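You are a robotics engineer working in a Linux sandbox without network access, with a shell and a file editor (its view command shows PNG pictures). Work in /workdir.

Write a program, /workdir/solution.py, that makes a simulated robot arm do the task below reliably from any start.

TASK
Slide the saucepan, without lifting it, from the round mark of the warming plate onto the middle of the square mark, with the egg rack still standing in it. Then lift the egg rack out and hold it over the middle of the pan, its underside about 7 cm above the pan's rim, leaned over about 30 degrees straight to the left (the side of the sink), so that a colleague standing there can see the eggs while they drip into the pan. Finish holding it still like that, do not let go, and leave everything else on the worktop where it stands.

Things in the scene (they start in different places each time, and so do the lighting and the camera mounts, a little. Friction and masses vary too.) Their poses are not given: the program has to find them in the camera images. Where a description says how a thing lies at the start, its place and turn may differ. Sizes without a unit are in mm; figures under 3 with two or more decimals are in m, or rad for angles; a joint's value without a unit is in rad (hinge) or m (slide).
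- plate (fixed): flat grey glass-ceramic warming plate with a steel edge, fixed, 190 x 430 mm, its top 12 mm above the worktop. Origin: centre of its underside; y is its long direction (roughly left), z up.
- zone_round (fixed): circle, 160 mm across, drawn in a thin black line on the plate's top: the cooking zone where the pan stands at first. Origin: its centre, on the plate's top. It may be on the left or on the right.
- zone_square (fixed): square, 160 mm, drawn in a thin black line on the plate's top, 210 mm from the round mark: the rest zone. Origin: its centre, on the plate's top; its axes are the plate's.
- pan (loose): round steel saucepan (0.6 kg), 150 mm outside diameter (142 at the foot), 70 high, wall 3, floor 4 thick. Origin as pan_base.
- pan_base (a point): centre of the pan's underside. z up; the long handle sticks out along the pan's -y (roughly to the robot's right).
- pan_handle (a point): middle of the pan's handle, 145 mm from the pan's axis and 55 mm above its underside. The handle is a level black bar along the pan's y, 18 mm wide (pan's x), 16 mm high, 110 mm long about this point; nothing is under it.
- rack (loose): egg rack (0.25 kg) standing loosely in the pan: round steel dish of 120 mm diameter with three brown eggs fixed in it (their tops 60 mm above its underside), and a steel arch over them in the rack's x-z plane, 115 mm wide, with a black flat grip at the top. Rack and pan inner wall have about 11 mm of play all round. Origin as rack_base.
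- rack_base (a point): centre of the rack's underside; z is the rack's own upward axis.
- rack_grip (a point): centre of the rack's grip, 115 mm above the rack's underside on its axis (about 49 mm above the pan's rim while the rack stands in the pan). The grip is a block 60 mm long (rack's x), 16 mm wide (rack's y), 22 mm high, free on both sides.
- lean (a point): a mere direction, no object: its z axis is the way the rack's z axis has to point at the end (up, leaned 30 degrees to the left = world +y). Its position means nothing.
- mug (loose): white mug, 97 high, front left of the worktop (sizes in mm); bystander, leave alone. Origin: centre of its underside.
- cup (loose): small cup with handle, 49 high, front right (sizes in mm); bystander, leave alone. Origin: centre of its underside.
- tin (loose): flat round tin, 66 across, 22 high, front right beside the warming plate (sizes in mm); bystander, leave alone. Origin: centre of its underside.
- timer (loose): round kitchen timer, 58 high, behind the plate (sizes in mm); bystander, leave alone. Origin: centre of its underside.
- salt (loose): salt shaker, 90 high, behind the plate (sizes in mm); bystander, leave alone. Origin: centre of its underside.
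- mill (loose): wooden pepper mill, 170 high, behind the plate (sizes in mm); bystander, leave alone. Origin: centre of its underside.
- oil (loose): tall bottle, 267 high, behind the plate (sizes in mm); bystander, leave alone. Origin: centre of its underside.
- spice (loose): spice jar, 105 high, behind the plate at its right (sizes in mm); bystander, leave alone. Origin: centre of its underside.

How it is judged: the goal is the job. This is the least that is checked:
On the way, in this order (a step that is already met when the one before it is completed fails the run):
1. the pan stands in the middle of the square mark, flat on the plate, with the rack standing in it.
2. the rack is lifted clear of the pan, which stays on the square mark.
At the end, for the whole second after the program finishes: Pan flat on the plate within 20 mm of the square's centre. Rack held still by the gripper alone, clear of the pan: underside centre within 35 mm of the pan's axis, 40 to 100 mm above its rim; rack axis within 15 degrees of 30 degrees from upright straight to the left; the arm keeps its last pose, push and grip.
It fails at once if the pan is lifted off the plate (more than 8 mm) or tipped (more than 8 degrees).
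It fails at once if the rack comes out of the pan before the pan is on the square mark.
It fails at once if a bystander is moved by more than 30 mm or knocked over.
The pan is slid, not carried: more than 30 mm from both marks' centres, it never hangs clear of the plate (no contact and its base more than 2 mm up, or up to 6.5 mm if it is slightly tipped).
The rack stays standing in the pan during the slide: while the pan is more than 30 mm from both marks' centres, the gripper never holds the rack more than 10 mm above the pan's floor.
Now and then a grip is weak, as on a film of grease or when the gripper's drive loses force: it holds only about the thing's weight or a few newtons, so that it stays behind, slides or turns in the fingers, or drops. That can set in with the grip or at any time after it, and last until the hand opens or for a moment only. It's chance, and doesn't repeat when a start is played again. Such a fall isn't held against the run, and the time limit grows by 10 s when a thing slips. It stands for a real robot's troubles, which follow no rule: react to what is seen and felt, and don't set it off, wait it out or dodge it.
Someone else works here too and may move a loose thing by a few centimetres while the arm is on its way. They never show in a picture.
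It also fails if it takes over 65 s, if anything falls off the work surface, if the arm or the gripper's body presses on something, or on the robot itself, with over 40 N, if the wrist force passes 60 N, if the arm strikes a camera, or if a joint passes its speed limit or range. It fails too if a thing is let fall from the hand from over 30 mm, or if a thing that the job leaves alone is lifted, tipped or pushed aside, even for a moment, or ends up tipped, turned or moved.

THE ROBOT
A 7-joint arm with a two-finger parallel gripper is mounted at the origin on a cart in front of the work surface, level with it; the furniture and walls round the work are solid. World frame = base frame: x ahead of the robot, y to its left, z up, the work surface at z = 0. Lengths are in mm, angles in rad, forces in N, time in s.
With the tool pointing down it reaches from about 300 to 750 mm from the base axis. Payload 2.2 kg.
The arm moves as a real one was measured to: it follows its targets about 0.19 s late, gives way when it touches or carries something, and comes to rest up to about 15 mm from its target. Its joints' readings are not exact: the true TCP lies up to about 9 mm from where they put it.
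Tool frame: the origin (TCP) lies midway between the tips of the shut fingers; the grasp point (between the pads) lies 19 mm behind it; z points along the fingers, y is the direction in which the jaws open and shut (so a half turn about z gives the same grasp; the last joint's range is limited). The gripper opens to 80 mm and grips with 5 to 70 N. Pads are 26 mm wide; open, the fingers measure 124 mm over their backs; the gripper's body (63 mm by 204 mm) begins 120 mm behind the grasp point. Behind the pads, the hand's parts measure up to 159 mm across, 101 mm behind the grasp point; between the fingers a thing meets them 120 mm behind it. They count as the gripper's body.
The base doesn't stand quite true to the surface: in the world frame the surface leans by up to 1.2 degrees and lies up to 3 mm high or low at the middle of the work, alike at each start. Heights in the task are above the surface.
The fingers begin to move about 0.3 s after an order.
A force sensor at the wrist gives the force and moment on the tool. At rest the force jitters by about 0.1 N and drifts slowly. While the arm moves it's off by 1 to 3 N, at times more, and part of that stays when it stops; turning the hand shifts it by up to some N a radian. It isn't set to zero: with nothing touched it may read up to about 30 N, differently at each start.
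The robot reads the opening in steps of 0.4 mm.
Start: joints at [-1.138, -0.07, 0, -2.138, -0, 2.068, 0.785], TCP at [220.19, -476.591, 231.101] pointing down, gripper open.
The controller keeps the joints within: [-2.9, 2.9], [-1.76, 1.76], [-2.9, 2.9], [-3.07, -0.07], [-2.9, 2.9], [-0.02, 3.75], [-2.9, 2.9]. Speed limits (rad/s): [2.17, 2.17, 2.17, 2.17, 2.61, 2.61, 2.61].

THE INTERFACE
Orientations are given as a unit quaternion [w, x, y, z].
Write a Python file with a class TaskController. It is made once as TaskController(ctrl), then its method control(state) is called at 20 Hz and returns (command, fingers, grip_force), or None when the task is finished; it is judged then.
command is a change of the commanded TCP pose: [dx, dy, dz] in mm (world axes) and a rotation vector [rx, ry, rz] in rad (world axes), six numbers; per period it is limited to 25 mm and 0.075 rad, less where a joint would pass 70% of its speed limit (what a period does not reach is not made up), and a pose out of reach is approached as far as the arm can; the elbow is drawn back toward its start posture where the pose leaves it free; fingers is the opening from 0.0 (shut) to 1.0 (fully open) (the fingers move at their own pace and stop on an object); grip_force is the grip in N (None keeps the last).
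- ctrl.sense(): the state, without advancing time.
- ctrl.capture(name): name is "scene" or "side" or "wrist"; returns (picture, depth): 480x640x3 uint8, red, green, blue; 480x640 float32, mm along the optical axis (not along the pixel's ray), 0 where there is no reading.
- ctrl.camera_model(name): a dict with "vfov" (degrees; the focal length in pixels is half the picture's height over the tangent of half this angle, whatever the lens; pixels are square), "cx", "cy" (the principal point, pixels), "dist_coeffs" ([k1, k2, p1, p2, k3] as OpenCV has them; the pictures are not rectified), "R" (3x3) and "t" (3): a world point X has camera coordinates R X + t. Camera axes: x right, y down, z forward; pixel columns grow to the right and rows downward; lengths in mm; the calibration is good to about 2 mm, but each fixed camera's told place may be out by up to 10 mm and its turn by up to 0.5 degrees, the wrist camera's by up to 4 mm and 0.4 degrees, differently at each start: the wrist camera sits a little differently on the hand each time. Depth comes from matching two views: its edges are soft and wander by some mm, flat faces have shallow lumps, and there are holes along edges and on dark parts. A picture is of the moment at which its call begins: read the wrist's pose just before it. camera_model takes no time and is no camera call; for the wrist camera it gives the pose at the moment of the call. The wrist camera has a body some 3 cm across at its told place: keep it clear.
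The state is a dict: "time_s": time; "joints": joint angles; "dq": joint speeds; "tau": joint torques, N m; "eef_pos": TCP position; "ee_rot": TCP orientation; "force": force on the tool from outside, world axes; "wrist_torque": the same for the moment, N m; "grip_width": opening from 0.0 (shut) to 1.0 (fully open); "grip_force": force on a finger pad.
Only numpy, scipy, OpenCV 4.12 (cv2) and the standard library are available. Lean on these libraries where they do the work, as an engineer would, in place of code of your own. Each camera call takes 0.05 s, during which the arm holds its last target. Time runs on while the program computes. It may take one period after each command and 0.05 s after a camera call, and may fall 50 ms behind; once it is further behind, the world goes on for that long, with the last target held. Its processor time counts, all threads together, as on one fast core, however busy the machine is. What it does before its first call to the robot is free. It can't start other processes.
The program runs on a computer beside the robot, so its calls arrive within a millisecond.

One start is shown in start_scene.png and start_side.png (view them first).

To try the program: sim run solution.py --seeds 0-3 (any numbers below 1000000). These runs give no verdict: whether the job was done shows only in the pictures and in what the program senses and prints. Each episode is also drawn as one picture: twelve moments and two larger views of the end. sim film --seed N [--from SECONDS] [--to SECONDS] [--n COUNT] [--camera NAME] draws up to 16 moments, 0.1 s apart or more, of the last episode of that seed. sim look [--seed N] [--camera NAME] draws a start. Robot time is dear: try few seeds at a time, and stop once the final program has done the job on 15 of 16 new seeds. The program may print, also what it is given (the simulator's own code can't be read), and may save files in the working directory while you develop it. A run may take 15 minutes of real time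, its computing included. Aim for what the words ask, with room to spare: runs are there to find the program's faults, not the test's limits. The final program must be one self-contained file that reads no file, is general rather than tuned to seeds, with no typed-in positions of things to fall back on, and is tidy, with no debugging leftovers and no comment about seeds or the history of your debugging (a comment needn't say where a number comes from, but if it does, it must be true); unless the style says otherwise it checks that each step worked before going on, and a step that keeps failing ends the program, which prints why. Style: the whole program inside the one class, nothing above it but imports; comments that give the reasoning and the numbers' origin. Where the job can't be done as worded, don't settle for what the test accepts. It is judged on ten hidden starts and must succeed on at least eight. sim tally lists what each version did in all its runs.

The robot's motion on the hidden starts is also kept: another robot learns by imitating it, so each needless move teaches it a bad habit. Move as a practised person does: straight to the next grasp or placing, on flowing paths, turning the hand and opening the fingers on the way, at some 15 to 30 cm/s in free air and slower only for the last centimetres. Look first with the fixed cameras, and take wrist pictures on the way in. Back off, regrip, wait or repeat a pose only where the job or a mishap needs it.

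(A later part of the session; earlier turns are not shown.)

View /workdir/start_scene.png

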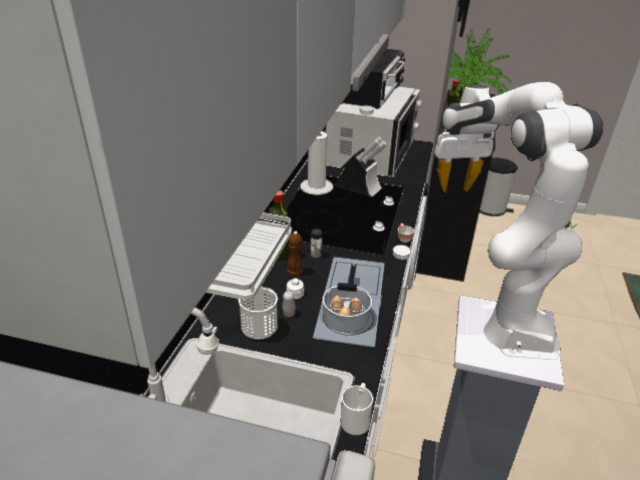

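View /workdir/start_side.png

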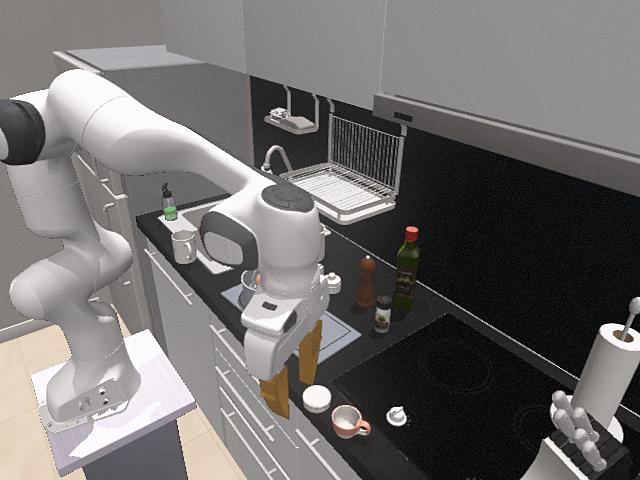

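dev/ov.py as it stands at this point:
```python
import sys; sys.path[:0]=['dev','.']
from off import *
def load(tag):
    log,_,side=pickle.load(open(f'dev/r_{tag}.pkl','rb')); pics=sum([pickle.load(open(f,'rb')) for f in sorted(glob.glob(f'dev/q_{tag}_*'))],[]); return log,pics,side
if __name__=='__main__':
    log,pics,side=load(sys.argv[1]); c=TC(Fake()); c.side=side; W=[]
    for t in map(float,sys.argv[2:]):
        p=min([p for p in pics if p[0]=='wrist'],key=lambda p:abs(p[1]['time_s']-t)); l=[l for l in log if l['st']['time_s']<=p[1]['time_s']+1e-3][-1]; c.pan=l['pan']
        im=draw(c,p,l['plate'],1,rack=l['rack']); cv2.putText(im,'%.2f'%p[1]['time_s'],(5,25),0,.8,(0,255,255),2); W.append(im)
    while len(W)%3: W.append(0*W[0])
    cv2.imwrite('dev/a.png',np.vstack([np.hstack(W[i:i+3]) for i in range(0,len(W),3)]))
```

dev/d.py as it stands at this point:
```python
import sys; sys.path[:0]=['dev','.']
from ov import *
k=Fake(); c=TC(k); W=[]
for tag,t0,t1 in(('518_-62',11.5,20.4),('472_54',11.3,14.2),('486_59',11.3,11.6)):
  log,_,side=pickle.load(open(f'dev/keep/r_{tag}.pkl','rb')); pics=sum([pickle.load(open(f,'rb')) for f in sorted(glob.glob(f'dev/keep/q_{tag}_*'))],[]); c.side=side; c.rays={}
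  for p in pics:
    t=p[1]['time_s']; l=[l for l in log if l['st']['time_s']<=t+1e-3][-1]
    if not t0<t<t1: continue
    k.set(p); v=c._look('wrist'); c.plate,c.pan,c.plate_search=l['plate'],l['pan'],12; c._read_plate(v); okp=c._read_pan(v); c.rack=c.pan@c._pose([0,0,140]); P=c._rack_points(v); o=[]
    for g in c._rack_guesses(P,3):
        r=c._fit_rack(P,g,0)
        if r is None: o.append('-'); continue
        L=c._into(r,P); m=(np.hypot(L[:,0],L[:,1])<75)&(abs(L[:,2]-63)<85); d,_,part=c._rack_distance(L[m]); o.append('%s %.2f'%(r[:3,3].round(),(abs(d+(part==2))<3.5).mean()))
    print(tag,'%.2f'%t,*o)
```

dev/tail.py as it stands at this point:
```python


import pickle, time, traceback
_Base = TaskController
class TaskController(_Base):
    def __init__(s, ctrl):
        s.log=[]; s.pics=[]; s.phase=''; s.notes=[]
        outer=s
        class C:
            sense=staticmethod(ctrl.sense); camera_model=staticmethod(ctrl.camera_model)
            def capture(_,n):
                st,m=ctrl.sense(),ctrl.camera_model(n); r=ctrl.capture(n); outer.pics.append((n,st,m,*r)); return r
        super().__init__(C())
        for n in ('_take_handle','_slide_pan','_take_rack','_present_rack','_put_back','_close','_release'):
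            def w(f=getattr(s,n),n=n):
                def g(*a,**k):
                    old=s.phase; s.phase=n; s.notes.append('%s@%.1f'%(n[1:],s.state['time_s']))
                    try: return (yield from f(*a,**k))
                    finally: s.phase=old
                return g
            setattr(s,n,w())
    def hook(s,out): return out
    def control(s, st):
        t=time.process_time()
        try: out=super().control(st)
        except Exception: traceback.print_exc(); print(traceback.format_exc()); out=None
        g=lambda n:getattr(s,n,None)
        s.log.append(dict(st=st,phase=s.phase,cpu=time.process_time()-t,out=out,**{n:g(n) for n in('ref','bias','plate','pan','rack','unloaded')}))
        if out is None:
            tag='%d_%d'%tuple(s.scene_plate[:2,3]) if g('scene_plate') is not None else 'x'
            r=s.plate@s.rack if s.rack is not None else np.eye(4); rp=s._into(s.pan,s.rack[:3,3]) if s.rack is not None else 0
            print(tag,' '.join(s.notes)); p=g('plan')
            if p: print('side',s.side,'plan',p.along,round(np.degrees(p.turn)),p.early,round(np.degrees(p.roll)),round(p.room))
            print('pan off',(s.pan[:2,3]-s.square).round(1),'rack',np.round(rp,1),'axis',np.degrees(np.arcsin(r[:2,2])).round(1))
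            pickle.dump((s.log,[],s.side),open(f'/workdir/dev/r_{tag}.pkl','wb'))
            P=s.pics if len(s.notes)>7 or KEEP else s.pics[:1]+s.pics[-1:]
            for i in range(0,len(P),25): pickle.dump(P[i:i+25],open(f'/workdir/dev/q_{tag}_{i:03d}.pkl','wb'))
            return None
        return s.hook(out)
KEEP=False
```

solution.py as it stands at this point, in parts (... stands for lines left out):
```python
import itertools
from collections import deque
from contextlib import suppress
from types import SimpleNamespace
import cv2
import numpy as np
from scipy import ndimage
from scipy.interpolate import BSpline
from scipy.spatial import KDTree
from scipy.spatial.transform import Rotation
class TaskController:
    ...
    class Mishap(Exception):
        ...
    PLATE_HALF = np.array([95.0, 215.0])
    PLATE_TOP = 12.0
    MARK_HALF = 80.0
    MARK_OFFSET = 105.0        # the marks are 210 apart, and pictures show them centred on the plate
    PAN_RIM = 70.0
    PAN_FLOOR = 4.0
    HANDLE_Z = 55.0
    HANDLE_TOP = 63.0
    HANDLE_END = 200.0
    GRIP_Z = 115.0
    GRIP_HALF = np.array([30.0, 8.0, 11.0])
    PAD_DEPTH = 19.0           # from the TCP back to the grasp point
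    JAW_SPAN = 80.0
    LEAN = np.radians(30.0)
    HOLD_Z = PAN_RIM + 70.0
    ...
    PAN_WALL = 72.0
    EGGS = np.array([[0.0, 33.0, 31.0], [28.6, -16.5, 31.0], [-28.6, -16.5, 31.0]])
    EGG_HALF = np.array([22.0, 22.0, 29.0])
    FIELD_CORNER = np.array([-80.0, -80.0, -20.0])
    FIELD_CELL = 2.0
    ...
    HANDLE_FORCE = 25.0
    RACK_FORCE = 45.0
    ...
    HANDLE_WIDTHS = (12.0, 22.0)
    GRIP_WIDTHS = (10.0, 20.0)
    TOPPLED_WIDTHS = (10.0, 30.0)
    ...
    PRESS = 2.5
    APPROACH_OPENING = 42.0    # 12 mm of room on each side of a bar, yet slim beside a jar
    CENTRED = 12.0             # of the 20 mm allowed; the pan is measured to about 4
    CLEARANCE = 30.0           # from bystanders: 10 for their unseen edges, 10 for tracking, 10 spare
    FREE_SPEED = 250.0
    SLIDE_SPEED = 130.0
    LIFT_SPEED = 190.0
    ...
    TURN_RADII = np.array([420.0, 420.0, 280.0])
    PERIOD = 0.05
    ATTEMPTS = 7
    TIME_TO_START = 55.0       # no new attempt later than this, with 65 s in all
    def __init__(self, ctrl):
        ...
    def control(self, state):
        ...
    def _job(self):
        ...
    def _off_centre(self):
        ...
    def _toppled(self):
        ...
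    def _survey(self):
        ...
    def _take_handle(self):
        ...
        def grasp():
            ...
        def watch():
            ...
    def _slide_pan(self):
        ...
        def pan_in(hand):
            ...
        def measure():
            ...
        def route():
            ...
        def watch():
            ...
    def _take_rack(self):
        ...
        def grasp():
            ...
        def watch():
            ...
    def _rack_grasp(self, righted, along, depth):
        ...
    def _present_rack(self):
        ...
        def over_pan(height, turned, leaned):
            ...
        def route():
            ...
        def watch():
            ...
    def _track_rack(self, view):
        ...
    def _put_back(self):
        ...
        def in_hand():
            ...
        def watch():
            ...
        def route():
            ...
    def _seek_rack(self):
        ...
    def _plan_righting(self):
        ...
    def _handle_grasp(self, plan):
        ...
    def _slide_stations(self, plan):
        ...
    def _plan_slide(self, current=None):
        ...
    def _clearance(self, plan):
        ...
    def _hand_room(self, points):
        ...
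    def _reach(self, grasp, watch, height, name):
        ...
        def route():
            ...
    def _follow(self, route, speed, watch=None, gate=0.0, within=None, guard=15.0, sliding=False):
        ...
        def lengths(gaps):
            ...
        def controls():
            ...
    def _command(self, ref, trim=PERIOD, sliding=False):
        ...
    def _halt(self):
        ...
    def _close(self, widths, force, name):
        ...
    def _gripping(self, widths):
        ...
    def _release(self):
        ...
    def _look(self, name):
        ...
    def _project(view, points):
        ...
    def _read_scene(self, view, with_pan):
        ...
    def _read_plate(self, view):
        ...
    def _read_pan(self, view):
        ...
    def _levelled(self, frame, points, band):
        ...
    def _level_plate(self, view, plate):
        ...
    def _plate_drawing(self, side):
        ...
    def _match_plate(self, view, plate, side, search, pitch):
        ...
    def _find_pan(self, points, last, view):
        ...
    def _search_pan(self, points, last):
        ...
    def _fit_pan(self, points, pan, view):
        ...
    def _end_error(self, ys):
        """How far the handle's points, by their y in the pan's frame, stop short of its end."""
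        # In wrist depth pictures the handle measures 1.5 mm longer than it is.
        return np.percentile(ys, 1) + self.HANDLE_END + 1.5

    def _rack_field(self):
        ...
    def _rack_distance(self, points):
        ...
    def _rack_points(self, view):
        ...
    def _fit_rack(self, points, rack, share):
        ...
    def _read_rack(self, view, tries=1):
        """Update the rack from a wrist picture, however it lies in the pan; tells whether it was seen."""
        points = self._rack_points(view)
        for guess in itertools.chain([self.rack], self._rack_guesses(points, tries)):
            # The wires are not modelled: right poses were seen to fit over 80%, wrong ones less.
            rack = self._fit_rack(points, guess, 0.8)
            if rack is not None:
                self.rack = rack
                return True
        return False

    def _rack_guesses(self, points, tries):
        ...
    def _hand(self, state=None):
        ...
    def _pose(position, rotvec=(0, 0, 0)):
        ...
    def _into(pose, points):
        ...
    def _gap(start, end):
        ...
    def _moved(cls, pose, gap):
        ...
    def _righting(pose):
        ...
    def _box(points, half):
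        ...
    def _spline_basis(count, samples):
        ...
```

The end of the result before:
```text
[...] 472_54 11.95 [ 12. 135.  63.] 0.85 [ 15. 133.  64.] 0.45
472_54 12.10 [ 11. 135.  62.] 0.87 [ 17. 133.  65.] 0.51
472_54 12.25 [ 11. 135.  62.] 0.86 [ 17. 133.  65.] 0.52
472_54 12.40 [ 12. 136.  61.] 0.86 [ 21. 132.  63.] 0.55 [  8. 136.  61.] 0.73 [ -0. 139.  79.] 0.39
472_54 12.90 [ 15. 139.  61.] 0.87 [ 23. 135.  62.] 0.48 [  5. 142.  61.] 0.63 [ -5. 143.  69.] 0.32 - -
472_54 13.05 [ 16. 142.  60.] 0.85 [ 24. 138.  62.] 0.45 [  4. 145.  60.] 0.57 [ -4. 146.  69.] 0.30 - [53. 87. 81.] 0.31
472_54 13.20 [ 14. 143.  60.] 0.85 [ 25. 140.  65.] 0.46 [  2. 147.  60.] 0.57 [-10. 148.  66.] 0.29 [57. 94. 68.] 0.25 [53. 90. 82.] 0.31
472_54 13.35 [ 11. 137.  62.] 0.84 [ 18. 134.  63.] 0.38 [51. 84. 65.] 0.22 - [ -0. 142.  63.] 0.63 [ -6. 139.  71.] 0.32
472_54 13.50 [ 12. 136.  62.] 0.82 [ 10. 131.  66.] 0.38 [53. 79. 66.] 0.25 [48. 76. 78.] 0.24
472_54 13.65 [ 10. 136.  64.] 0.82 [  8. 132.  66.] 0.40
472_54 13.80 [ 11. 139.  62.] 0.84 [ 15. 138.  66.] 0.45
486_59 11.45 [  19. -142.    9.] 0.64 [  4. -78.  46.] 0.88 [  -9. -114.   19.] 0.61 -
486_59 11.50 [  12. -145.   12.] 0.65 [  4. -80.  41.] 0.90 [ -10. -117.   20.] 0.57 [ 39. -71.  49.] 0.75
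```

```bash
cd /workdir; sed -i 's/guess, 0.8)/guess, 0.79)/; s/were seen to fit over 80%, wrong ones less./were seen to fit 82% and more, wrong ones under 79%./' solution.py; sed -i 's/P=s.pics if len(s.notes)>7 or KEEP else/P=s.pics[-75:] if s.notes[-1][:4]!="pres" or KEEP else/' dev/tail.py
. dev/mk.sh; mk rack 160 19; mk rack 215 19; mk move 100 0; rm dev/r_* dev/q_*
(sim run dev/f_rack215.py --seeds 37,38,39; sim run dev/f_rack160.py --seeds 40; sim run dev/f_move100.py --seeds 30) | grep -v drawn
```

```text
seed 37: ran (18.35 s)
  peaks (forces smoothed over 0.04 s; joint_speed as a share of its limit): {'wrist_N': 4.08, 'joint_speed': 0.41}
  printed:
    slack at 10.8
    12.2 s: the grip on the rack is lost
    Done: the pan is on the square mark and the rack is held leaned over it.
    518_-62 take_handle@0.0 close@3.2 slide_pan@3.9 release@5.8 take_rack@6.2 close@8.9 present_rack@9.6 put_back@11.6 release@11.6 take_rack@12.3 close@14.1 present_rack@14.7
    side -1 plan 135.0 0 False 0 34
    pan off [4.2 0.9] rack [ -2.    0.5 140.3] axis [-0.  29.9]
seed 38: ran (25.85 s)
  peaks (forces smoothed over 0.04 s; joint_speed as a share of its limit): {'wrist_N': 5.51, 'joint_speed': 0.41}
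  printed:
    slack at 10.1
    11.3 s: the grip on the rack is lost
    Done: the pan is on the square mark and the rack is held leaned over it.
    503_-50 take_handle@0.0 close@2.4 slide_pan@3.0 release@5.0 take_rack@5.4 close@8.0 present_rack@8.7 put_back@10.7 release@10.7 take_rack@11.3 close@14.3 put_back@14.9 release@18.8 take_rack@19.2 close@21.4 present_rack@22.1
    side 1 plan 155.0 0 False 0 75
    pan off [ 1.5 10. ] rack [  5.7   2.4 136.6] axis [ 0.3 29.9]
seed 39: ran (26.65 s)
  peaks (forces smoothed over 0.04 s; joint_speed as a share of its limit): {'wrist_N': 7.85, 'joint_speed': 0.51}
  printed:
    slack at 10.85
    12.1 s: the grip on the rack is lost
    Done: the pan is on the square mark and the rack is held leaned over it.
    526_18 take_handle@0.0 close@2.5 slide_pan@3.1 release@5.2 take_rack@5.6 close@8.5 present_rack@9.2 put_back@11.4 release@11.4 take_rack@12.2 close@15.1 put_back@15.8 release@19.4 take_rack@19.9 close@21.9 present_rack@22.6
    side 1 plan 155.0 0 False 0 80
    pan off [1.4 8.5] rack [  5.8   3.8 137.1] axis [ 0.3 30.1]
3 run
seed 40: ran (16.6 s, 0.05 s of it while the program computed)
  peaks (forces smoothed over 0.04 s; joint_speed as a share of its limit): {'wrist_N': 4.25, 'joint_speed': 0.4}
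  printed:
    slack at 10.0
    10.9 s: the rack slips in the fingers
    Done: the pan is on the square mark and the rack is held leaned over it.
    525_-38 take_handle@0.0 close@3.1 slide_pan@3.8 release@5.8 take_rack@6.2 close@8.9 present_rack@9.6 put_back@10.4 release@10.4 take_rack@10.9 close@12.3 present_rack@12.9
    side -1 plan 135.0 0 False 0 74
    pan off [6.5 1.3] rack [ -2.8  -2.  140.3] axis [-0.1 29.9]
1 run
seed 30: ran (14.65 s)
  peaks (forces smoothed over 0.04 s; joint_speed as a share of its limit): {'wrist_N': 3.81, 'joint_speed': 0.39}
  printed:
    shift ends 3.75
    Done: the pan is on the square mark and the rack is held leaned over it.
    493_-45 take_handle@0.0 close@4.8 slide_pan@5.3 release@7.2 take_rack@7.6 close@10.2 present_rack@10.8
    side -1 plan 170.0 10 False 0 2
    pan off [3.3 1.9] rack [ -5.2  -0.9 142.3] axis [-0.3 30.3]
1 run
```

```bash
cd /workdir; sim film --seed 39 --from 11 --to 20 --n 16 --camera side; cat > dev/d.py <<'E'
import sys; sys.path[:0]=['dev','.']
from ov import *
k=Fake(); c=TC(k); W=[]
for tag,t in(('472_54',8.0),('518_-62',8.6),('486_59',8.6)):
    log,_,side=pickle.load(open(f'dev/keep/r_{tag}.pkl','rb')); pics=sum([pickle.load(open(f,'rb')) for f in sorted(glob.glob(f'dev/keep/q_{tag}_*'))],[]); c.rays={}
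    p=min(pics,key=lambda p:abs(p[1]['time_s']-t)); l=[l for l in log if l['st']['time_s']<=p[1]['time_s']+1e-3][-1]; T=l['plate']; print(tag,p[1]['time_s'],l['pan'][:2,3]-[0,105*side])
    X,Y=np.meshgrid(np.arange(100,-100,-1/3),np.arange(100,-100,-1/3),indexing='ij'); col=[]
    for z in(0,70):
        q=proj(p[2],np.stack([X,Y+105*side,0*X+z],-1)@T[:3,:3].T+T[:3,3]).astype('f4'); im=cv2.remap(p[3][...,::-1].copy(),q[...,0],q[...,1],1)
        if z: cv2.circle(im,(300,300),int(76*3),(0,0,255),1); cv2.circle(im,(int(300-3*(l['pan'][1,3]-105*side)),int(300-3*l['pan'][0,3])),228,(0,255,0),1)
        else: cv2.rectangle(im,(60,60),(540,540),(0,0,255),1)
        col.append(im)
    W.append(np.vstack(col))
cv2.imwrite('dev/a.png',np.hstack(W))
E
python3 dev/d.py; ls -t pics | head -1
```

View /workdir/dev/a.png

```text
picture: /workdir/pics/part_0_39.png
472_54 8.05 [0.3 6.5]
518_-62 8.6583 [2.7 0.2]
486_59 8.55 [ 5.8 -0.7]
part_0_39.png
```

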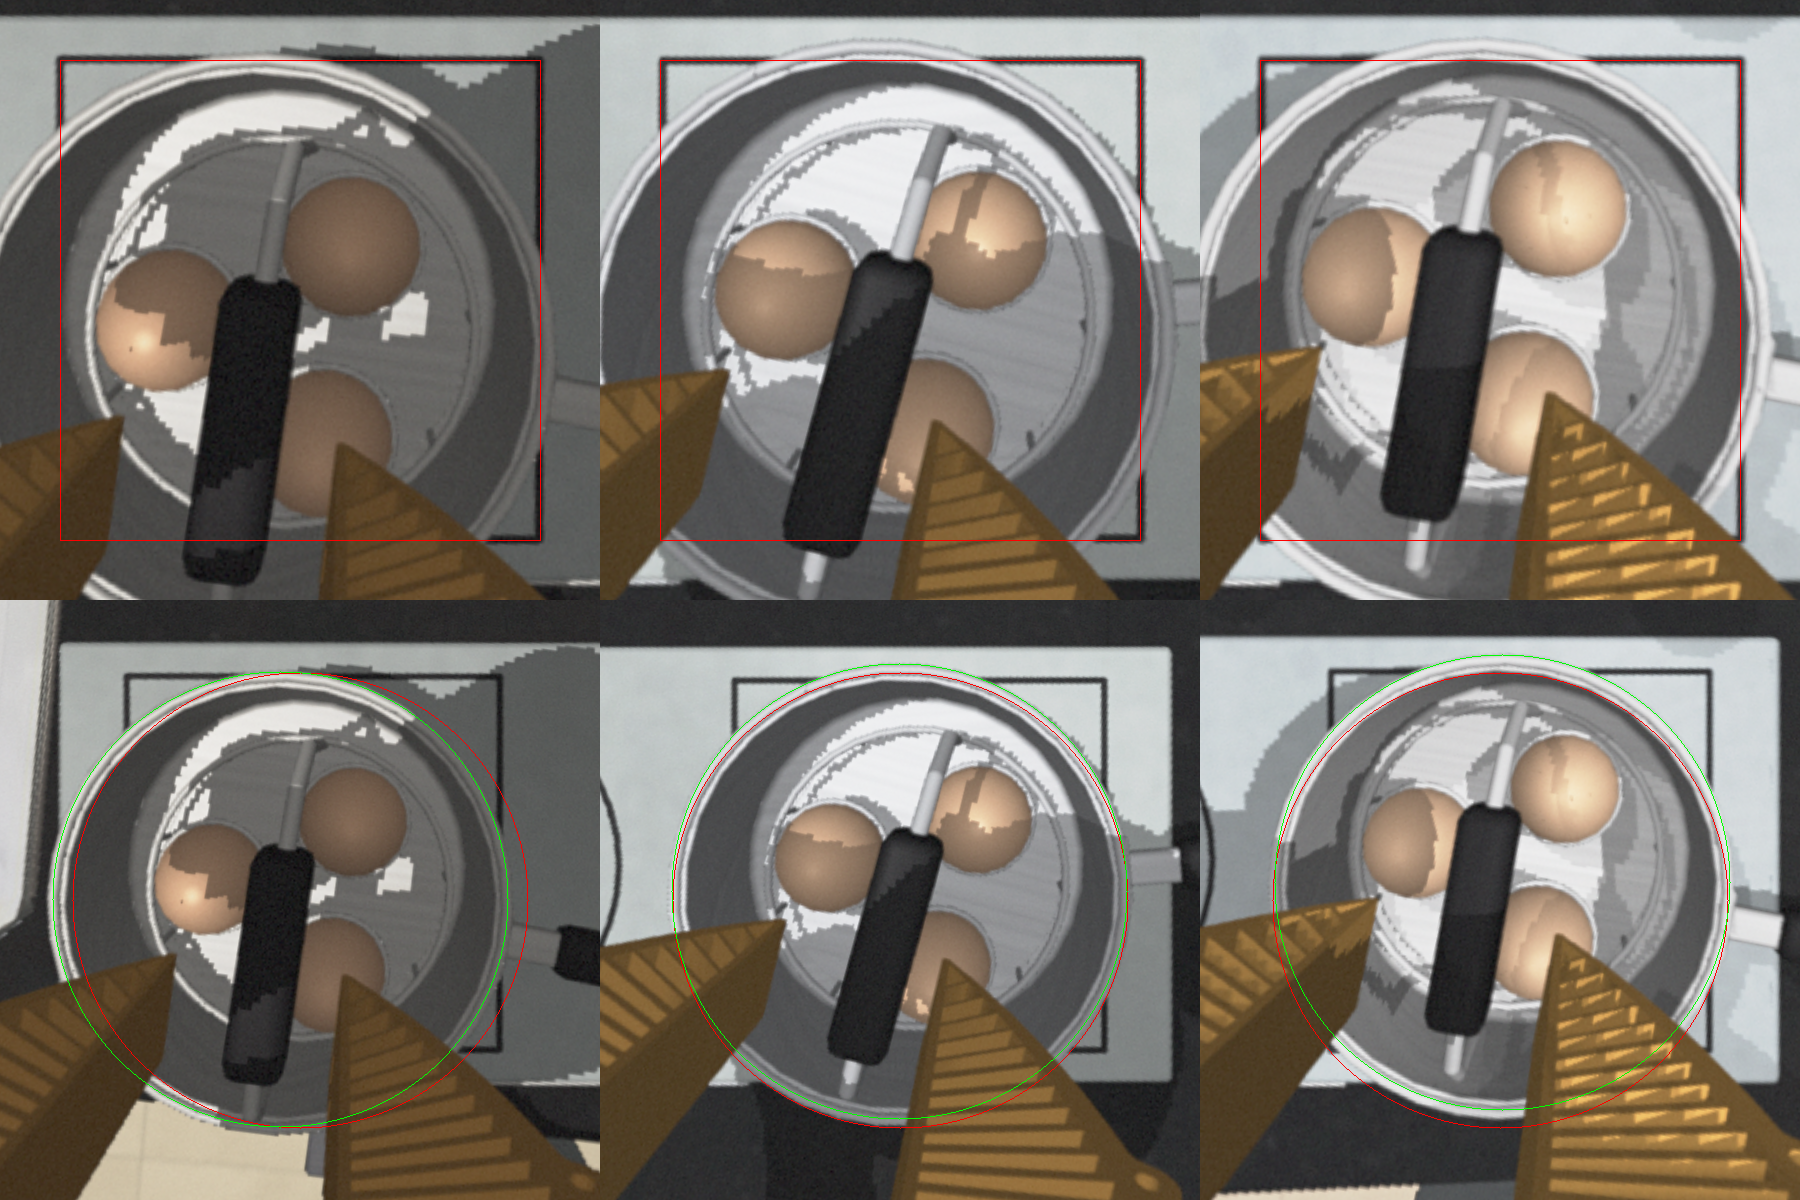

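View /workdir/pics/part_0_39.png

```bash
cd /workdir; python3 - <<'E'
exec(open('dev/ed.py').read())
rep("""        # In wrist depth pictures the handle measures 1.5 mm longer than it is.
        return np.percentile(ys, 1) + self.HANDLE_END + 1.5""","""        # From close by it measures some 3.5 mm long, as checked against the rim seen from above.
        return np.percentile(ys, 1) + self.HANDLE_END + 3.5""")
save()
E
cat solution.py
```

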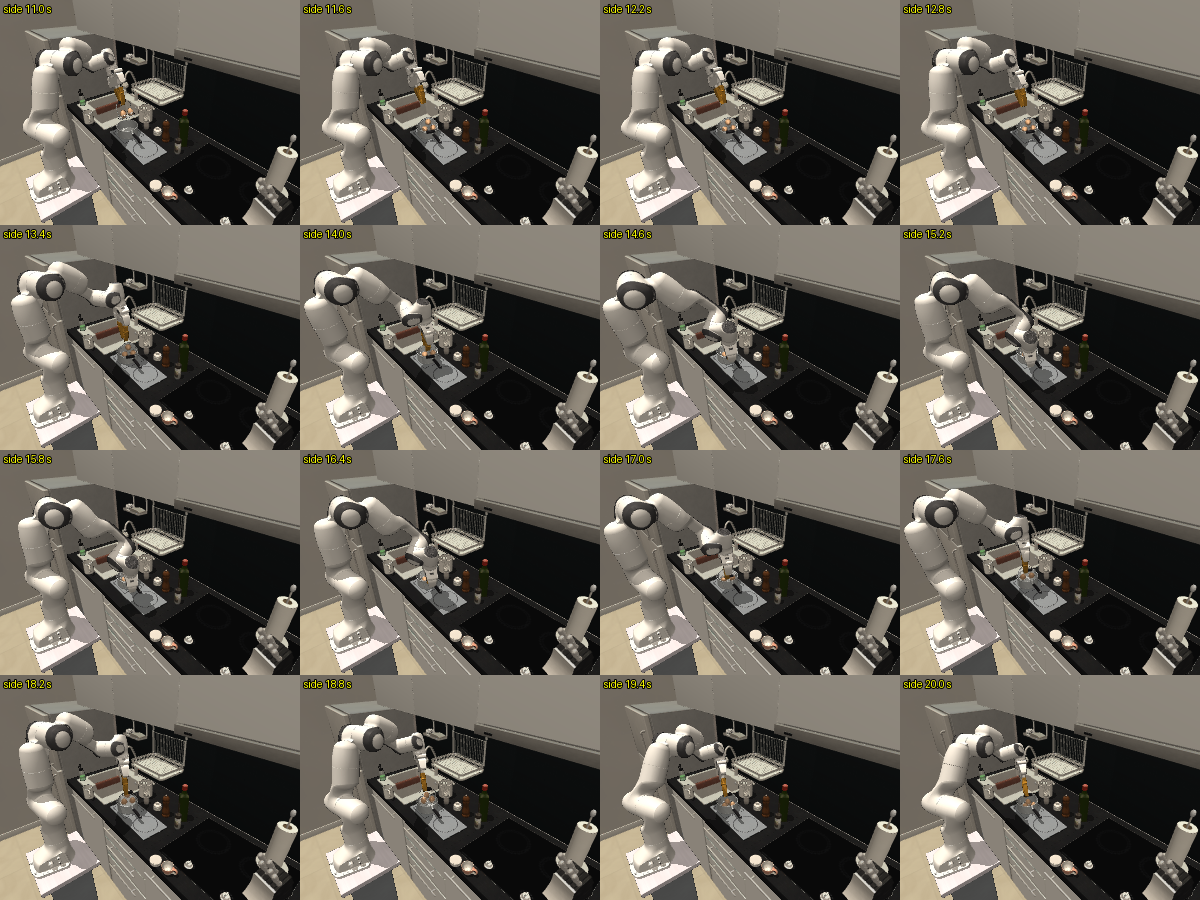

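```text
import itertools
from collections import deque
from contextlib import suppress
from types import SimpleNamespace

import cv2
import numpy as np
from scipy import ndimage
from scipy.interpolate import BSpline
from scipy.spatial import KDTree
from scipy.spatial.transform import Rotation


class TaskController:
    """Slides the pan by its handle onto the square mark, then holds the egg rack leaned over it.

    The scene camera finds plate, pan and bystanders. It is 1.7 m away and up to 2 cm out, so
    the wrist camera takes over on the way in, and it also watches each grip for slip.
    The job is a generator that yields one command per control period.

    Units are mm, rad, N and s; poses are 4x4 matrices. `plate` is the world pose of the middle
    of the plate's top. `pan`, `rack`, `square` and `obstacles` are kept in the plate's frame,
    where the cameras' placing errors cancel.
    """

    class Mishap(Exception):
        """A step did not work; the job goes on from what the cameras then show."""

    # Sizes from the task description.
    PLATE_HALF = np.array([95.0, 215.0])
    PLATE_TOP = 12.0
    MARK_HALF = 80.0
    MARK_OFFSET = 105.0        # the marks are 210 apart, and pictures show them centred on the plate
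    PAN_RIM = 70.0
    PAN_FLOOR = 4.0
    HANDLE_Z = 55.0
    HANDLE_TOP = 63.0
    HANDLE_END = 200.0
    GRIP_Z = 115.0
    GRIP_HALF = np.array([30.0, 8.0, 11.0])
    PAD_DEPTH = 19.0           # from the TCP back to the grasp point
    JAW_SPAN = 80.0
    LEAN = np.radians(30.0)
    HOLD_Z = PAN_RIM + 70.0

    # Measured in wrist depth pictures: the wall's radius, seen from in or outside, and the eggs.
    PAN_WALL = 72.0
    EGGS = np.array([[0.0, 33.0, 31.0], [28.6, -16.5, 31.0], [-28.6, -16.5, 31.0]])
    EGG_HALF = np.array([22.0, 22.0, 29.0])
    FIELD_CORNER = np.array([-80.0, -80.0, -20.0])
    FIELD_CELL = 2.0

    # A light grip lets the handle pivot in the pads before the pan could hang from it.
    HANDLE_FORCE = 25.0
    RACK_FORCE = 45.0
    # Openings that mean a hold: the pads give by about 3 mm on the 18 mm handle and the 16 mm grip.
    # A toppled rack may be caught across the grip's 27 mm diagonal.
    HANDLE_WIDTHS = (12.0, 22.0)
    GRIP_WIDTHS = (10.0, 20.0)
    TOPPLED_WIDTHS = (10.0, 30.0)
    # Pan and rack weigh 8.3 N: 2.7 N up at the handle or 8 N down would start to tip them.
    # The middle of that range leaves the most room for the force sensor's error.
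    PRESS = 2.5
    APPROACH_OPENING = 42.0    # 12 mm of room on each side of a bar, yet slim beside a jar
    CENTRED = 12.0             # of the 20 mm allowed; the pan is measured to about 4
    CLEARANCE = 30.0           # from bystanders: 10 for their unseen edges, 10 for tracking, 10 spare
    FREE_SPEED = 250.0
    SLIDE_SPEED = 130.0
    LIFT_SPEED = 190.0
    # The mm of path that a radian about x, y and z counts for. This keeps turns within the
    # controller's step limits; tilting swings the whole wrist and needs more joint speed.
    TURN_RADII = np.array([420.0, 420.0, 280.0])
    PERIOD = 0.05
    ATTEMPTS = 7
    TIME_TO_START = 55.0       # no new attempt later than this, with 65 s in all

    def __init__(self, ctrl):
        self.ctrl = ctrl
        self.state = None
        self.rays = {}
        self.marks = {side: self._plate_drawing(side) for side in (-1, 1)}
        self.field = self._rack_field()
        self.opening, self.force = self.JAW_SPAN, self.HANDLE_FORCE
        self.rack = None
        self.steps = self._job()

    def control(self, state):
        self.state = state
        return next(self.steps, None)

    # ------------------------------------------------------------------ the job

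    def _job(self):
        self._halt()                     # sets ref, the pose the hand is meant to have
        self.target = self.ref.copy()    # what the arm has been told: ref plus bias
        self.bias, self.error = np.zeros(6), np.zeros(6)
        surveyed, reason = False, ""
        for _ in range(self.ATTEMPTS):
            if self.state["time_s"] > self.TIME_TO_START:
                break
            try:
                if not surveyed:
                    self._survey()
                    surveyed = True
                if self.rack is not None:      # only after a mishap with the rack
                    yield from self._seek_rack()
                    if self._toppled():
                        yield from self._take_rack()
                        yield from self._put_back()
                        yield from self._seek_rack()
                    if self._toppled():
                        raise self.Mishap("the rack did not stand up again")
                if self._off_centre() > self.CENTRED:
                    yield from self._take_handle()
                    yield from self._slide_pan()
                yield from self._take_rack()
                yield from self._present_rack()
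                print("Done: the pan is on the square mark and the rack is held leaned over it.")
                return
            except self.Mishap as mishap:
                reason = str(mishap)
                print(f"{self.state['time_s']:.1f} s: {reason}")
                yield self._command(self.ref)
        print(f"Giving up: {reason}")

    def _off_centre(self):
        return np.linalg.norm(self.pan[:2, 3] - self.square)

    def _toppled(self):
        return self.rack[2, 2] < np.cos(np.radians(20))

    def _survey(self):
        """First look: pan, plate and bystanders from the scene camera."""
        view = self._look("scene")
        # The worktop is by far the largest thing near z = 0 within the arm's reach.
        reach = np.linalg.norm(view.points[:, :2], axis=1)
        near = view.points[(reach > 300) & (reach < 750) & (view.points[:, 0] > 300)]
        flat = near[np.abs(near[:, 2]) < 40]
        level = self._pose([*flat[:, :2].mean(axis=0), np.median(flat[:, 2])])
        for band in (15, 10, 6):
            level = self._levelled(level, self._into(level, flat), band)
        level = level @ self._pose([0, 0, self.PLATE_TOP])
        pan = self._find_pan(self._into(level, near), None, view)
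        if pan is None:
            raise self.Mishap("the scene camera does not show the pan")

        # The pan stands on the round mark, which leaves the plate's turn and end to be tried.
        fits = []
        for side, turn in itertools.product((-1, 1), np.radians([-14, -7, 0, 7, 14])):
            guess = level @ self._pose(pan[:3, 3] * [1, 1, 0], [0, 0, turn])
            guess = guess @ self._pose([0, side * self.MARK_OFFSET, 0])
            fits.append((*self._match_plate(view, guess, side, 48, 4.0), side))
        plate, score, self.side = max(fits, key=lambda fit: fit[1])
        if score < 25:
            raise self.Mishap("the scene camera does not show the plate")
        self.square = np.array([0.0, self.side * self.MARK_OFFSET])
        self.pan = np.linalg.inv(plate) @ level @ pan
        plate = self._level_plate(view, plate)
        self.scene_plate, _ = self._match_plate(view, plate, self.side, 10, 2.0)
        # The plate's height is known better from the task than from this camera.
        self.plate = self.scene_plate.copy()
        self.plate[2, 3] = self.PLATE_TOP
        self.plate_search = 32
        self._read_scene(view, with_pan=True)

    def _take_handle(self):
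        """Go to the pan's handle and close on it."""
        self.plan, self.rack = self._plan_slide(), None
        looks, sighted = itertools.count(1), False

        def grasp():
            return self.plate @ self.pan @ self._handle_grasp(self.plan)

        def watch():
            nonlocal sighted
            above = self.ref[2, 3] - grasp()[2, 3]
            # Now and then, while still high up, see whether someone has moved a thing.
            if next(looks) % 5 == 0 and above > 100:
                self._read_scene(self._look("scene"), with_pan=not sighted)
            else:
                view = self._look("wrist")
                self._read_plate(view)
                sighted = self._read_pan(view)
            if above > 40:
                self.plan = self._plan_slide(self.plan)
            # Wide open, the fingers hide less; they need some 0.7 s to narrow.
            if sighted or above < 130:
                self.opening = self.APPROACH_OPENING
            return sighted

        # From afar come in high enough to clear the rack; for a regrip a short hop will do.
        nearby = np.linalg.norm(self._gap(self.ref, grasp())[:3]) < 110
        yield from self._reach(grasp, watch, 60.0 if nearby else 145.0, "handle")
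        yield from self._close(self.HANDLE_WIDTHS, self.HANDLE_FORCE, "handle")

    def _slide_pan(self):
        """Slide the pan to the square, watching that the handle stays put in the fingers.

        The pads line the handle up better than the camera can measure it from so near, so
        pictures only tell how far along it the fingers are.
        """
        along, unseen = self.plan.along, 0

        def pan_in(hand):
            hand = np.linalg.inv(self.plate) @ hand
            pads = hand @ [0, 0, -self.PAD_DEPTH, 1]
            turn = np.arctan2(hand[0, 0], -hand[1, 0])
            return self._pose([*pads[:2], self.pan[2, 3]], [0, 0, turn]) @ self._pose([0, along, 0])

        def measure():
            nonlocal along, unseen
            view = self._look("wrist")
            self._read_plate(view)
            x, y, z = self._into(self.plate @ pan_in(view.hand), view.points).T
            bar = y[(np.abs(x) < 12) & (np.abs(z - self.HANDLE_TOP) < 6) & (y < -along) & (y > -300)]
            unseen = unseen + 1 if len(bar) < 12 else 0
            if not unseen:
                along += self._end_error(bar)
            self.pan = pan_in(view.hand)
            return view.hand

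        start = measure()
        grasped_at, stations = along, self._slide_stations(self.plan)

        def route():
            held = np.linalg.inv(self.plate @ pan_in(start)) @ start
            return [self.plate @ pan @ held for pan in stations[1:]]

        def watch():
            measure()
            if unseen > 1 or not self._gripping(self.HANDLE_WIDTHS):
                raise self.Mishap("the grip on the handle is lost")
            if abs(along - grasped_at) > 10:
                raise self.Mishap("the handle slips in the fingers")
            return True

        try:
            yield from self._follow(route, self.SLIDE_SPEED, watch, sliding=True, within=5.0)
        except self.Mishap:
            yield from self._release()
            raise
        yield from self._release()
        self.pan = pan_in(self._hand())
        if self._off_centre() > self.CENTRED:
            raise self.Mishap("the pan did not reach the middle of the square")

    def _take_rack(self):
        """Go to the rack's grip and close on it, checking on the way that the pan stands right."""
        if self.rack is None:
            # Until it is seen, expect it in the middle of the pan with its arch across the handle.
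            self.rack = self.pan @ self._pose([0, 0, self.PAN_FLOOR])
        toppled, seen_off = self._toppled(), 0
        style = self._plan_righting() if toppled else (1.0, 0.0, self.PAD_DEPTH + 2)

        def grasp():
            return self.plate @ self._rack_grasp(*style)

        def watch():
            nonlocal seen_off
            view = self._look("wrist")
            self._read_plate(view)
            # The pan's centre is sure only once the camera looks down into it.
            if self._read_pan(view) and view.hand[2, 3] > self.PLATE_TOP + self.PAN_RIM + 20:
                seen_off = seen_off + 1 if self._off_centre() > self.CENTRED else 0
            if seen_off > 2 and not toppled:
                raise self.Mishap("the pan is not in the middle of the square")
            sighted = self._read_rack(view)
            if self._toppled() != toppled:
                raise self.Mishap("the rack does not lie as expected")
            return sighted

        self.opening = self.APPROACH_OPENING + (6 if toppled else 0)
        yield from self._reach(grasp, watch, 65.0, "rack")
        yield from self._close(self.TOPPLED_WIDTHS if toppled else self.GRIP_WIDTHS, self.RACK_FORCE, "rack")
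        self.held = np.linalg.inv(self._hand()) @ self.plate @ self.rack    # the rack in the hand's frame

    def _rack_grasp(self, righted, along, depth):
        """The hand in the plate's frame, its tips `depth` past a point `along` the rack's grip.

        It lies along the rack's axis if `righted` is 0 and points straight down if it is 1.
        """
        point = self.rack @ self._pose([along, 0, self.GRIP_Z])
        point = self._moved(point, np.r_[0, 0, 0, righted * self._righting(self.rack)])
        # Of the two equal grasps take the one with the camera away from the robot.
        return point @ self._pose([0, 0, -depth], [np.pi, 0, 0] if point[0, 0] > 0 else [0, np.pi, 0])

    def _present_rack(self):
        """Lift the rack out and lean it, its underside staying on the pan's axis."""
        self._track_rack(self._look("wrist"))
        grip = self._pose([0, 0, self.GRIP_Z])
        grasped, start, start_hand = self.held @ grip, self._hand() @ self.held, self._hand()
        # The arch is turned to point ahead: the lean is then about the grip's long side, where
        # the flat pads bear the rack's weight without friction, and the arch hides no egg.
        heading = np.arctan2(start[1, 0], start[0, 0])
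        ahead = np.pi * np.round(heading / np.pi)
        unseen = seen_off = 0

        def over_pan(height, turned, leaned):
            spin = Rotation.from_euler("zx", [heading + turned * (ahead - heading), -leaned * self.LEAN])
            base = (self.plate @ self.pan @ [0, 0, height, 1])[:3]
            return self._pose(base, spin.as_rotvec()) @ np.linalg.inv(self.held)

        def route():
            return [self._moved(start_hand, [0, 0, 20, 0, 0, 0]), over_pan(self.PAN_RIM + 10, 0.5, 0.0),
                    over_pan(self.HOLD_Z - 20, 0.8, 0.5), over_pan(self.HOLD_Z, 1.0, 1.0)]

        def watch():
            nonlocal unseen, seen_off
            view = self._look("wrist")
            self._read_plate(view)
            unseen = 0 if self._track_rack(view) else unseen + 1
            if unseen > 1 or not self._gripping(self.GRIP_WIDTHS):
                raise self.Mishap("the grip on the rack is lost")
            slip = self._gap(grasped, self.held @ grip)
            if np.linalg.norm(slip[:3]) > 5 or np.linalg.norm(slip[3:]) > 0.12:
                raise self.Mishap("the rack slips in the fingers")
            if self.rack[2, 3] > self.HOLD_Z - 20 and self._read_pan(view):
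                seen_off = seen_off + 1 if self._off_centre() > self.CENTRED + 4 else 0
            if seen_off > 1:
                raise self.Mishap("the pan has left the middle of the square")
            return True

        try:
            yield from self._follow(route, self.LIFT_SPEED, watch, within=8.0)
< truncated lines 325-752 >
...=(1, 11)) - shade
        stroke = 4 * ndimage.gaussian_filter1d(stroke, 1.5)
        match = np.where(line[:, None], stroke, edge - np.roll(stroke, 3, axis=1))
        match = np.where(ndimage.maximum_filter1d(hidden, 7), 0, np.clip(match, 0, None))

        # A small move of the plate shifts each point along its normal, linearly.
        lever = points[:, 0] * normals[:, 1] - points[:, 1] * normals[:, 0]
        shifts = np.c_[normals, lever]
        vote = ndimage.maximum_filter1d(np.minimum(match, 0.6), int(pitch) + 1)
        used = np.flatnonzero(vote.max(axis=1) > 0.2)
        span = np.arange(-search, search + 0.1, max(pitch, search / 8))
        turns = [-0.04, 0, 0.04] if view.name == "scene" and search > 20 else [0]
        trials = np.array(list(itertools.product(span, span, turns)))
        if span[1] - span[0] > pitch:
            vote = ndimage.maximum_filter1d(vote, int(span[1] - span[0]))
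        index = np.clip(np.rint(trials @ shifts[used].T - offsets[0]).astype(int), 0, len(offsets) - 1)
        move = trials[np.argmax(vote[used, index].sum(axis=1) - 0.05 * np.linalg.norm(trials[:, :2], axis=1))]

        # Then least squares on the nearest peaks (2 mm each), held to the old pose where they
        # say nothing: by 5 mm, and by 0.3 degrees once the scene camera has given the turn.
        hold = np.diag([2 / 5, 2 / 5, 2 / (0.1 if view.name == "scene" else 0.005)])
        for window in (7, 4):
            nearby = match * (np.abs(offsets - (shifts @ move)[:, None]) <= window)
            found, strength = offsets[nearby.argmax(axis=1)], np.minimum(nearby.max(axis=1) / 0.6, 1)
            weight = strength * (strength > 0.35) / (1 + ((found - shifts @ move) / window) ** 2)
            move = np.linalg.lstsq(np.vstack([shifts * weight[:, None], hold]),
                                   np.r_[found * weight, 0, 0, 0], rcond=None)[0]
        return plate @ self._pose([*move[:2], 0], [0, 0, move[2]]), weight.sum()

    def _find_pan(self, points, last, view):
        """The pan's pose among `points` given in a frame on the plate's top, or None."""
        close = view.name == "wrist"
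        points = points[(points[:, 2] > 25) & (points[:, 2] < 80)]
        if last is not None:
            local = self._into(last, points)
            points = points[(np.abs(local[:, 0]) < 150) & (np.abs(local[:, 1] + 60) < 210)]
        if len(points) < 60:
            return None
        pan = self._fit_pan(points, last, view) if last is not None and close else None
        if pan is None:
            pan = self._fit_pan(points, self._search_pan(points, last), view)
        return pan

    def _search_pan(self, points, last):
        """Rough pose: a ring with a bar, both with free space beside them, in a top view."""
        cell, half = 5.0, 46
        corner = points[:, :2].min(axis=0) - cell * (half + 45)
        index = ((points[:, :2] - corner) / cell).astype(int)
        filled = np.zeros(index.max(axis=0) + half + 46, np.float32)
        filled[tuple(index.T)] = 1
        x, y = cell * np.mgrid[-half:half + 1, -half:half + 1]
        radius = np.hypot(x, y)
        ring = (np.abs(radius - self.PAN_WALL) < 6) - 0.5 * (np.abs(radius - self.PAN_WALL - 22) < 8)
        where = corner + cell * (np.moveaxis(np.indices(np.subtract(filled.shape, 2 * half)), 0, -1) + half + 0.5)
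        # Nobody moves the pan by more than some cm; its handle is roughly to the right.
        far = 0 if last is None else np.linalg.norm(where - last[:2, 3], axis=-1)
        middle, span = (0.0, 0.7) if last is None else (np.arctan2(last[1, 0], last[0, 0]), 0.4)
        best = -np.inf, None
        for turn in middle + np.arange(-span, span + 0.01, 0.1):
            out, aside = x * np.sin(turn) - y * np.cos(turn), np.abs(x * np.cos(turn) + y * np.sin(turn))
            bar = (out > 78) & (out < self.HANDLE_END) & (aside < 10)
            beside = (out > 100) & (out < self.HANDLE_END + 25) & (aside < 28) & ~bar
            shape = np.where(bar, 1.0, ring - 0.5 * beside).astype(np.float32)
            score = cv2.matchTemplate(filled, shape, cv2.TM_CCORR) - 0.1 * far - 1e3 * (far > 70)
            score -= 8 * abs(turn - middle)
            peak = np.unravel_index(score.argmax(), score.shape)
            if score[peak] > best[0]:
                best = score[peak], self._pose([*where[peak], 0], [0, 0, turn])
        return best[1]

    def _fit_pan(self, points, pan, view):
        """Refine a pose on the wall, the handle's middle line and its free end; None if it is not there."""
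        close = view.name == "wrist"
        pan = self._moved(pan, [0, 0, -pan[2, 3], 0, 0, 0])
        for slack in (9, 5, 3):
            x, y, z = self._into(pan, points).T
            radius = np.hypot(x, y)
            wall = (np.abs(radius - self.PAN_WALL) < slack + 2) & ((np.abs(x) > 16) | (y > 0)) & (z < self.PAN_RIM + 6)
            bar = (y < -95) & (y > -self.HANDLE_END - 30) & (np.abs(x) < 9 + slack)
            # From the scene camera the rack may hide the handle; the turn then stays rough.
            if close and bar.sum() < 20:
                return None
            top = np.percentile(z[bar], 60) if close else self.HANDLE_TOP
            bar &= z > top - (3 if close else 20)
            # Each group of points counts as a whole, however many there are.
            outward = np.c_[x, y][wall] / radius[wall, None]
            wall_weight, bar_weight = np.sqrt(150 / np.maximum([wall.sum(), bar.sum()], 150))
            rows = [wall_weight * np.c_[outward, np.zeros(len(outward))],
                    bar_weight * np.c_[np.ones(bar.sum()), np.zeros(bar.sum()), -y[bar]], np.diag([0.3, 0.3, 100])]
            misses = [wall_weight * (radius[wall] - self.PAN_WALL), bar_weight * x[bar], np.zeros(3)]
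            end_seen = False
            if close:
                past_end = self.plate @ pan @ [0, np.percentile(y[bar], 1) - 8, top, 1]
                col, row, depth = self._project(view, past_end[:3])
                end_seen = 0 <= col < 639 and 0 <= row < 479 and not 0 < view.depth[int(row), int(col)] < depth
            if end_seen:
                rows.append([[0, 5, 0]])
                misses.append([5 * self._end_error(y[bar])])
            move = np.linalg.lstsq(np.vstack(rows), np.concatenate(misses), rcond=None)[0]
            pan = pan @ self._pose([*move[:2], 0], [0, 0, move[2]])
        if not close:
            return pan if wall.sum() > 150 else None
        # A true fit has a long, flat bar of the right width, centred and with nothing left beside it.
        beside = (y < -95) & (y > -self.HANDLE_END) & (np.abs(x) < 22) & (np.abs(z - top) < 3)
        if (np.ptp(y[bar]) < 35 or abs(top - self.HANDLE_TOP) > 12 or bar.sum() < 0.85 * beside.sum()
                or np.ptp(x[bar]) < 10 or np.linalg.norm(move[:2]) > 2.5 or not (end_seen or wall.sum() > 150)):
            return None
        return self._moved(pan, [0, 0, top - self.HANDLE_TOP, 0, 0, 0])

    def _end_error(self, ys):
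        """How far the handle's points, by their y in the pan's frame, stop short of its end."""
        # From close by it measures some 3.5 mm long, as checked against the rim seen from above.
        return np.percentile(ys, 1) + self.HANDLE_END + 3.5

    def _rack_field(self):
        """Signed distance to the rack, its gradient and the nearest part (grip, eggs, dish) on a grid."""
        nodes = np.moveaxis(np.indices((81, 81, 86)), 0, -1) * self.FIELD_CELL + self.FIELD_CORNER
        grip = self._box(nodes - [0, 0, self.GRIP_Z], self.GRIP_HALF - 2) - 2
        scaled = (nodes[..., None, :] - self.EGGS) / self.EGG_HALF
        size = np.linalg.norm(scaled, axis=-1)
        eggs = (size * (size - 1) / (np.linalg.norm(scaled / self.EGG_HALF, axis=-1) + 1e-9)).min(axis=-1)
        # The dish's floor is 3 mm thick; it is given a body below so that its top has a sign.
        beyond = np.stack([np.hypot(nodes[..., 0], nodes[..., 1]) - 57, nodes[..., 2] - 3], axis=-1)
        dish = np.linalg.norm(np.maximum(beyond, 0), axis=-1) + np.minimum(beyond.max(axis=-1), 0)
        parts = np.array([grip, eggs, dish])
        distance = parts.min(axis=0)
        return distance, np.stack(np.gradient(distance, self.FIELD_CELL), axis=-1), parts.argmin(axis=0)

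    def _rack_distance(self, points):
        """Look points in the rack's frame up in the field: distance, normal and part."""
        index = np.rint((points - self.FIELD_CORNER) / self.FIELD_CELL).astype(int)
        index = np.clip(index, 0, np.subtract(self.field[0].shape, 1))
        distance, normal, part = (layer[tuple(index.T)] for layer in self.field)
        return distance + (normal * (points - self.FIELD_CORNER - self.FIELD_CELL * index)).sum(axis=1), normal, part

    def _rack_points(self, view):
        """The points of a wrist picture, in the plate's frame, that could belong to the rack."""
        points = self._into(self.plate, view.points)
        x, y, z = self._into(self.pan, points).T
        radius = np.hypot(x, y)
        pan = (radius > self.PAN_WALL - 6) & (radius < self.PAN_WALL + 6) | (np.abs(x) < 14) & (y < -self.PAN_WALL)
        return points[(radius < 220) & (points[:, 2] > 5.5) & ~(pan & (z < self.PAN_RIM + 5))]

    def _fit_rack(self, points, rack, share):
        """Refine the rack's pose in six degrees of freedom; None unless `share` of its points fit."""
        local = self._into(rack, points)
        points = points[(np.hypot(local[:, 0], local[:, 1]) < 75) & (np.abs(local[:, 2] - 63) < 85)]
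        points = points[::len(points) // 1500 + 1]
        centre = np.array([0, 0, 70.0])
        # Point-to-surface steps with a shrinking tolerance; each of the three parts counts alike.
        for slack in (16, 16, 12, 12, 8, 8, 5, 5, 4):
            local = self._into(rack, points)
            distance, normal, part = self._rack_distance(local)
            weight = np.clip(1 - (distance / slack) ** 2, 0, None)
            counts = np.bincount(part, weight > 0, 3)
            if counts[:2].min() < 12:
                return None
            weight *= np.sqrt(100 / np.maximum(counts, 100))[part]
            rows = np.c_[normal, np.cross(local - centre, normal) / 50] * weight[:, None]
            step = np.linalg.solve(rows.T @ rows + 0.3 * np.eye(6), rows.T @ (distance * weight))
            rack = rack @ self._pose(centre + step[:3], step[3:] / 50) @ self._pose(-centre)
        # The eggs alone would fit three ways, so all that lies at the grip's height must fit too.
        high = (local[:, 2] > self.GRIP_Z - 5) & (np.hypot(local[:, 0], local[:, 1]) < self.GRIP_HALF[0])
        if np.sum(np.abs(distance[high]) < 2.5) < max(12, 0.7 * high.sum()):
            return None
        # From below, the dish's floor shows 3 mm under its modelled top.
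        return rack if np.mean(np.abs(distance + (part == 2)) < 3.5) > share else None

    def _read_rack(self, view, tries=1):
        """Update the rack from a wrist picture, however it lies in the pan; tells whether it was seen."""
        points = self._rack_points(view)
        for guess in itertools.chain([self.rack], self._rack_guesses(points, tries)):
            # The wires are not modelled: right poses were seen to fit 82% and more, wrong ones under 79%.
            rack = self._fit_rack(points, guess, 0.79)
            if rack is not None:
                self.rack = rack
                return True
        return False

    def _rack_guesses(self, points, tries):
        """Rough poses: dish and eggs are the bulk of the points, the grip a dense clump apart from it."""
        bulk = points[np.linalg.norm(points[:, :2] - self.pan[:2, 3], axis=1) < self.PAN_WALL]
        if len(bulk) < 200:
            return
        # On its side it shows its upper half only, but its axis is then a dish's radius above the floor.
        middle = np.minimum(np.median(bulk, axis=0), [np.inf, np.inf, self.PAN_FLOOR + 60])
        distance = np.linalg.norm(points - middle, axis=1)
        outer = points[(distance > 65) & (distance < 125) & (points[:, 2] > self.PAN_RIM - 10)]
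        for _ in range(tries):
            if len(outer) < 25:
                return
            probes = outer[::len(outer) // 60 + 1]
            densest = probes[KDTree(outer).query_ball_point(probes, 14, return_length=True).argmax()]
            near = np.linalg.norm(outer - densest, axis=1) < 36
            clump, outer = outer[near], outer[~near]
            if len(clump) < 25:
                continue
            centre = clump.mean(axis=0) - [0, 0, 8]      # the camera sees its upper side
            ahead = np.linalg.svd(clump - clump.mean(axis=0), full_matrices=False)[2][0]
            ahead *= np.copysign(1, ahead @ self.rack[:3, 0])
            # It stands upright or points away from its bulk, and its eggs may face either way.
            ups = [centre - middle] + [[0, 0, 1]] * int(centre[2] > self.GRIP_Z - 10)
            for sign, up in itertools.product((1, -1), ups[::-1]):
                axes = [up / np.linalg.norm(up), sign * ahead]
                spin = Rotation.align_vectors(axes, [[0, 0, 1], [1, 0, 0]])[0]
                yield self._pose(centre, spin.as_rotvec()) @ self._pose([0, 0, -self.GRIP_Z])

    # ------------------------------------------------------------------ geometry

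    def _hand(self, state=None):
        state = state or self.state
        return self._pose(state["eef_pos"], Rotation.from_quat(np.roll(state["ee_rot"], -1)).as_rotvec())

    @staticmethod
    def _pose(position, rotvec=(0, 0, 0)):
        pose = np.eye(4)
        pose[:3, :3], pose[:3, 3] = cv2.Rodrigues(np.array(rotvec, float))[0], position
        return pose

    @staticmethod
    def _into(pose, points):
        return (points - pose[:3, 3]) @ pose[:3, :3]

    @staticmethod
    def _gap(start, end):
        """Shift and rotation vector, in the outer frame's axes, from one pose to another."""
        return np.r_[end[:3, 3] - start[:3, 3], Rotation.from_matrix(end[:3, :3] @ start[:3, :3].T).as_rotvec()]

    @classmethod
    def _moved(cls, pose, gap):
        result = cls._pose(pose[:3, 3] + gap[:3], gap[3:])
        result[:3, :3] = result[:3, :3] @ pose[:3, :3]
        return result

    @staticmethod
    def _righting(pose):
        """The rotation vector that stands a pose upright by the shortest way."""
        return Rotation.align_vectors([[0, 0, 1]], [pose[:3, 2]])[0].as_rotvec()

    @staticmethod
    def _box(points, half):
        """Signed distance to a box about the origin."""
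        beyond = np.abs(points) - half
        return np.linalg.norm(np.maximum(beyond, 0), axis=-1) + np.minimum(beyond.max(axis=-1), 0)

    @staticmethod
    def _spline_basis(count, samples):
        """Weights of `count` control points along a quadratic spline from the first to the last."""
        knots = np.r_[0, 0, np.linspace(0, 1, count - 1), 1, 1]
        return BSpline.design_matrix(np.linspace(0, 1, samples), knots, 2).toarray()
```

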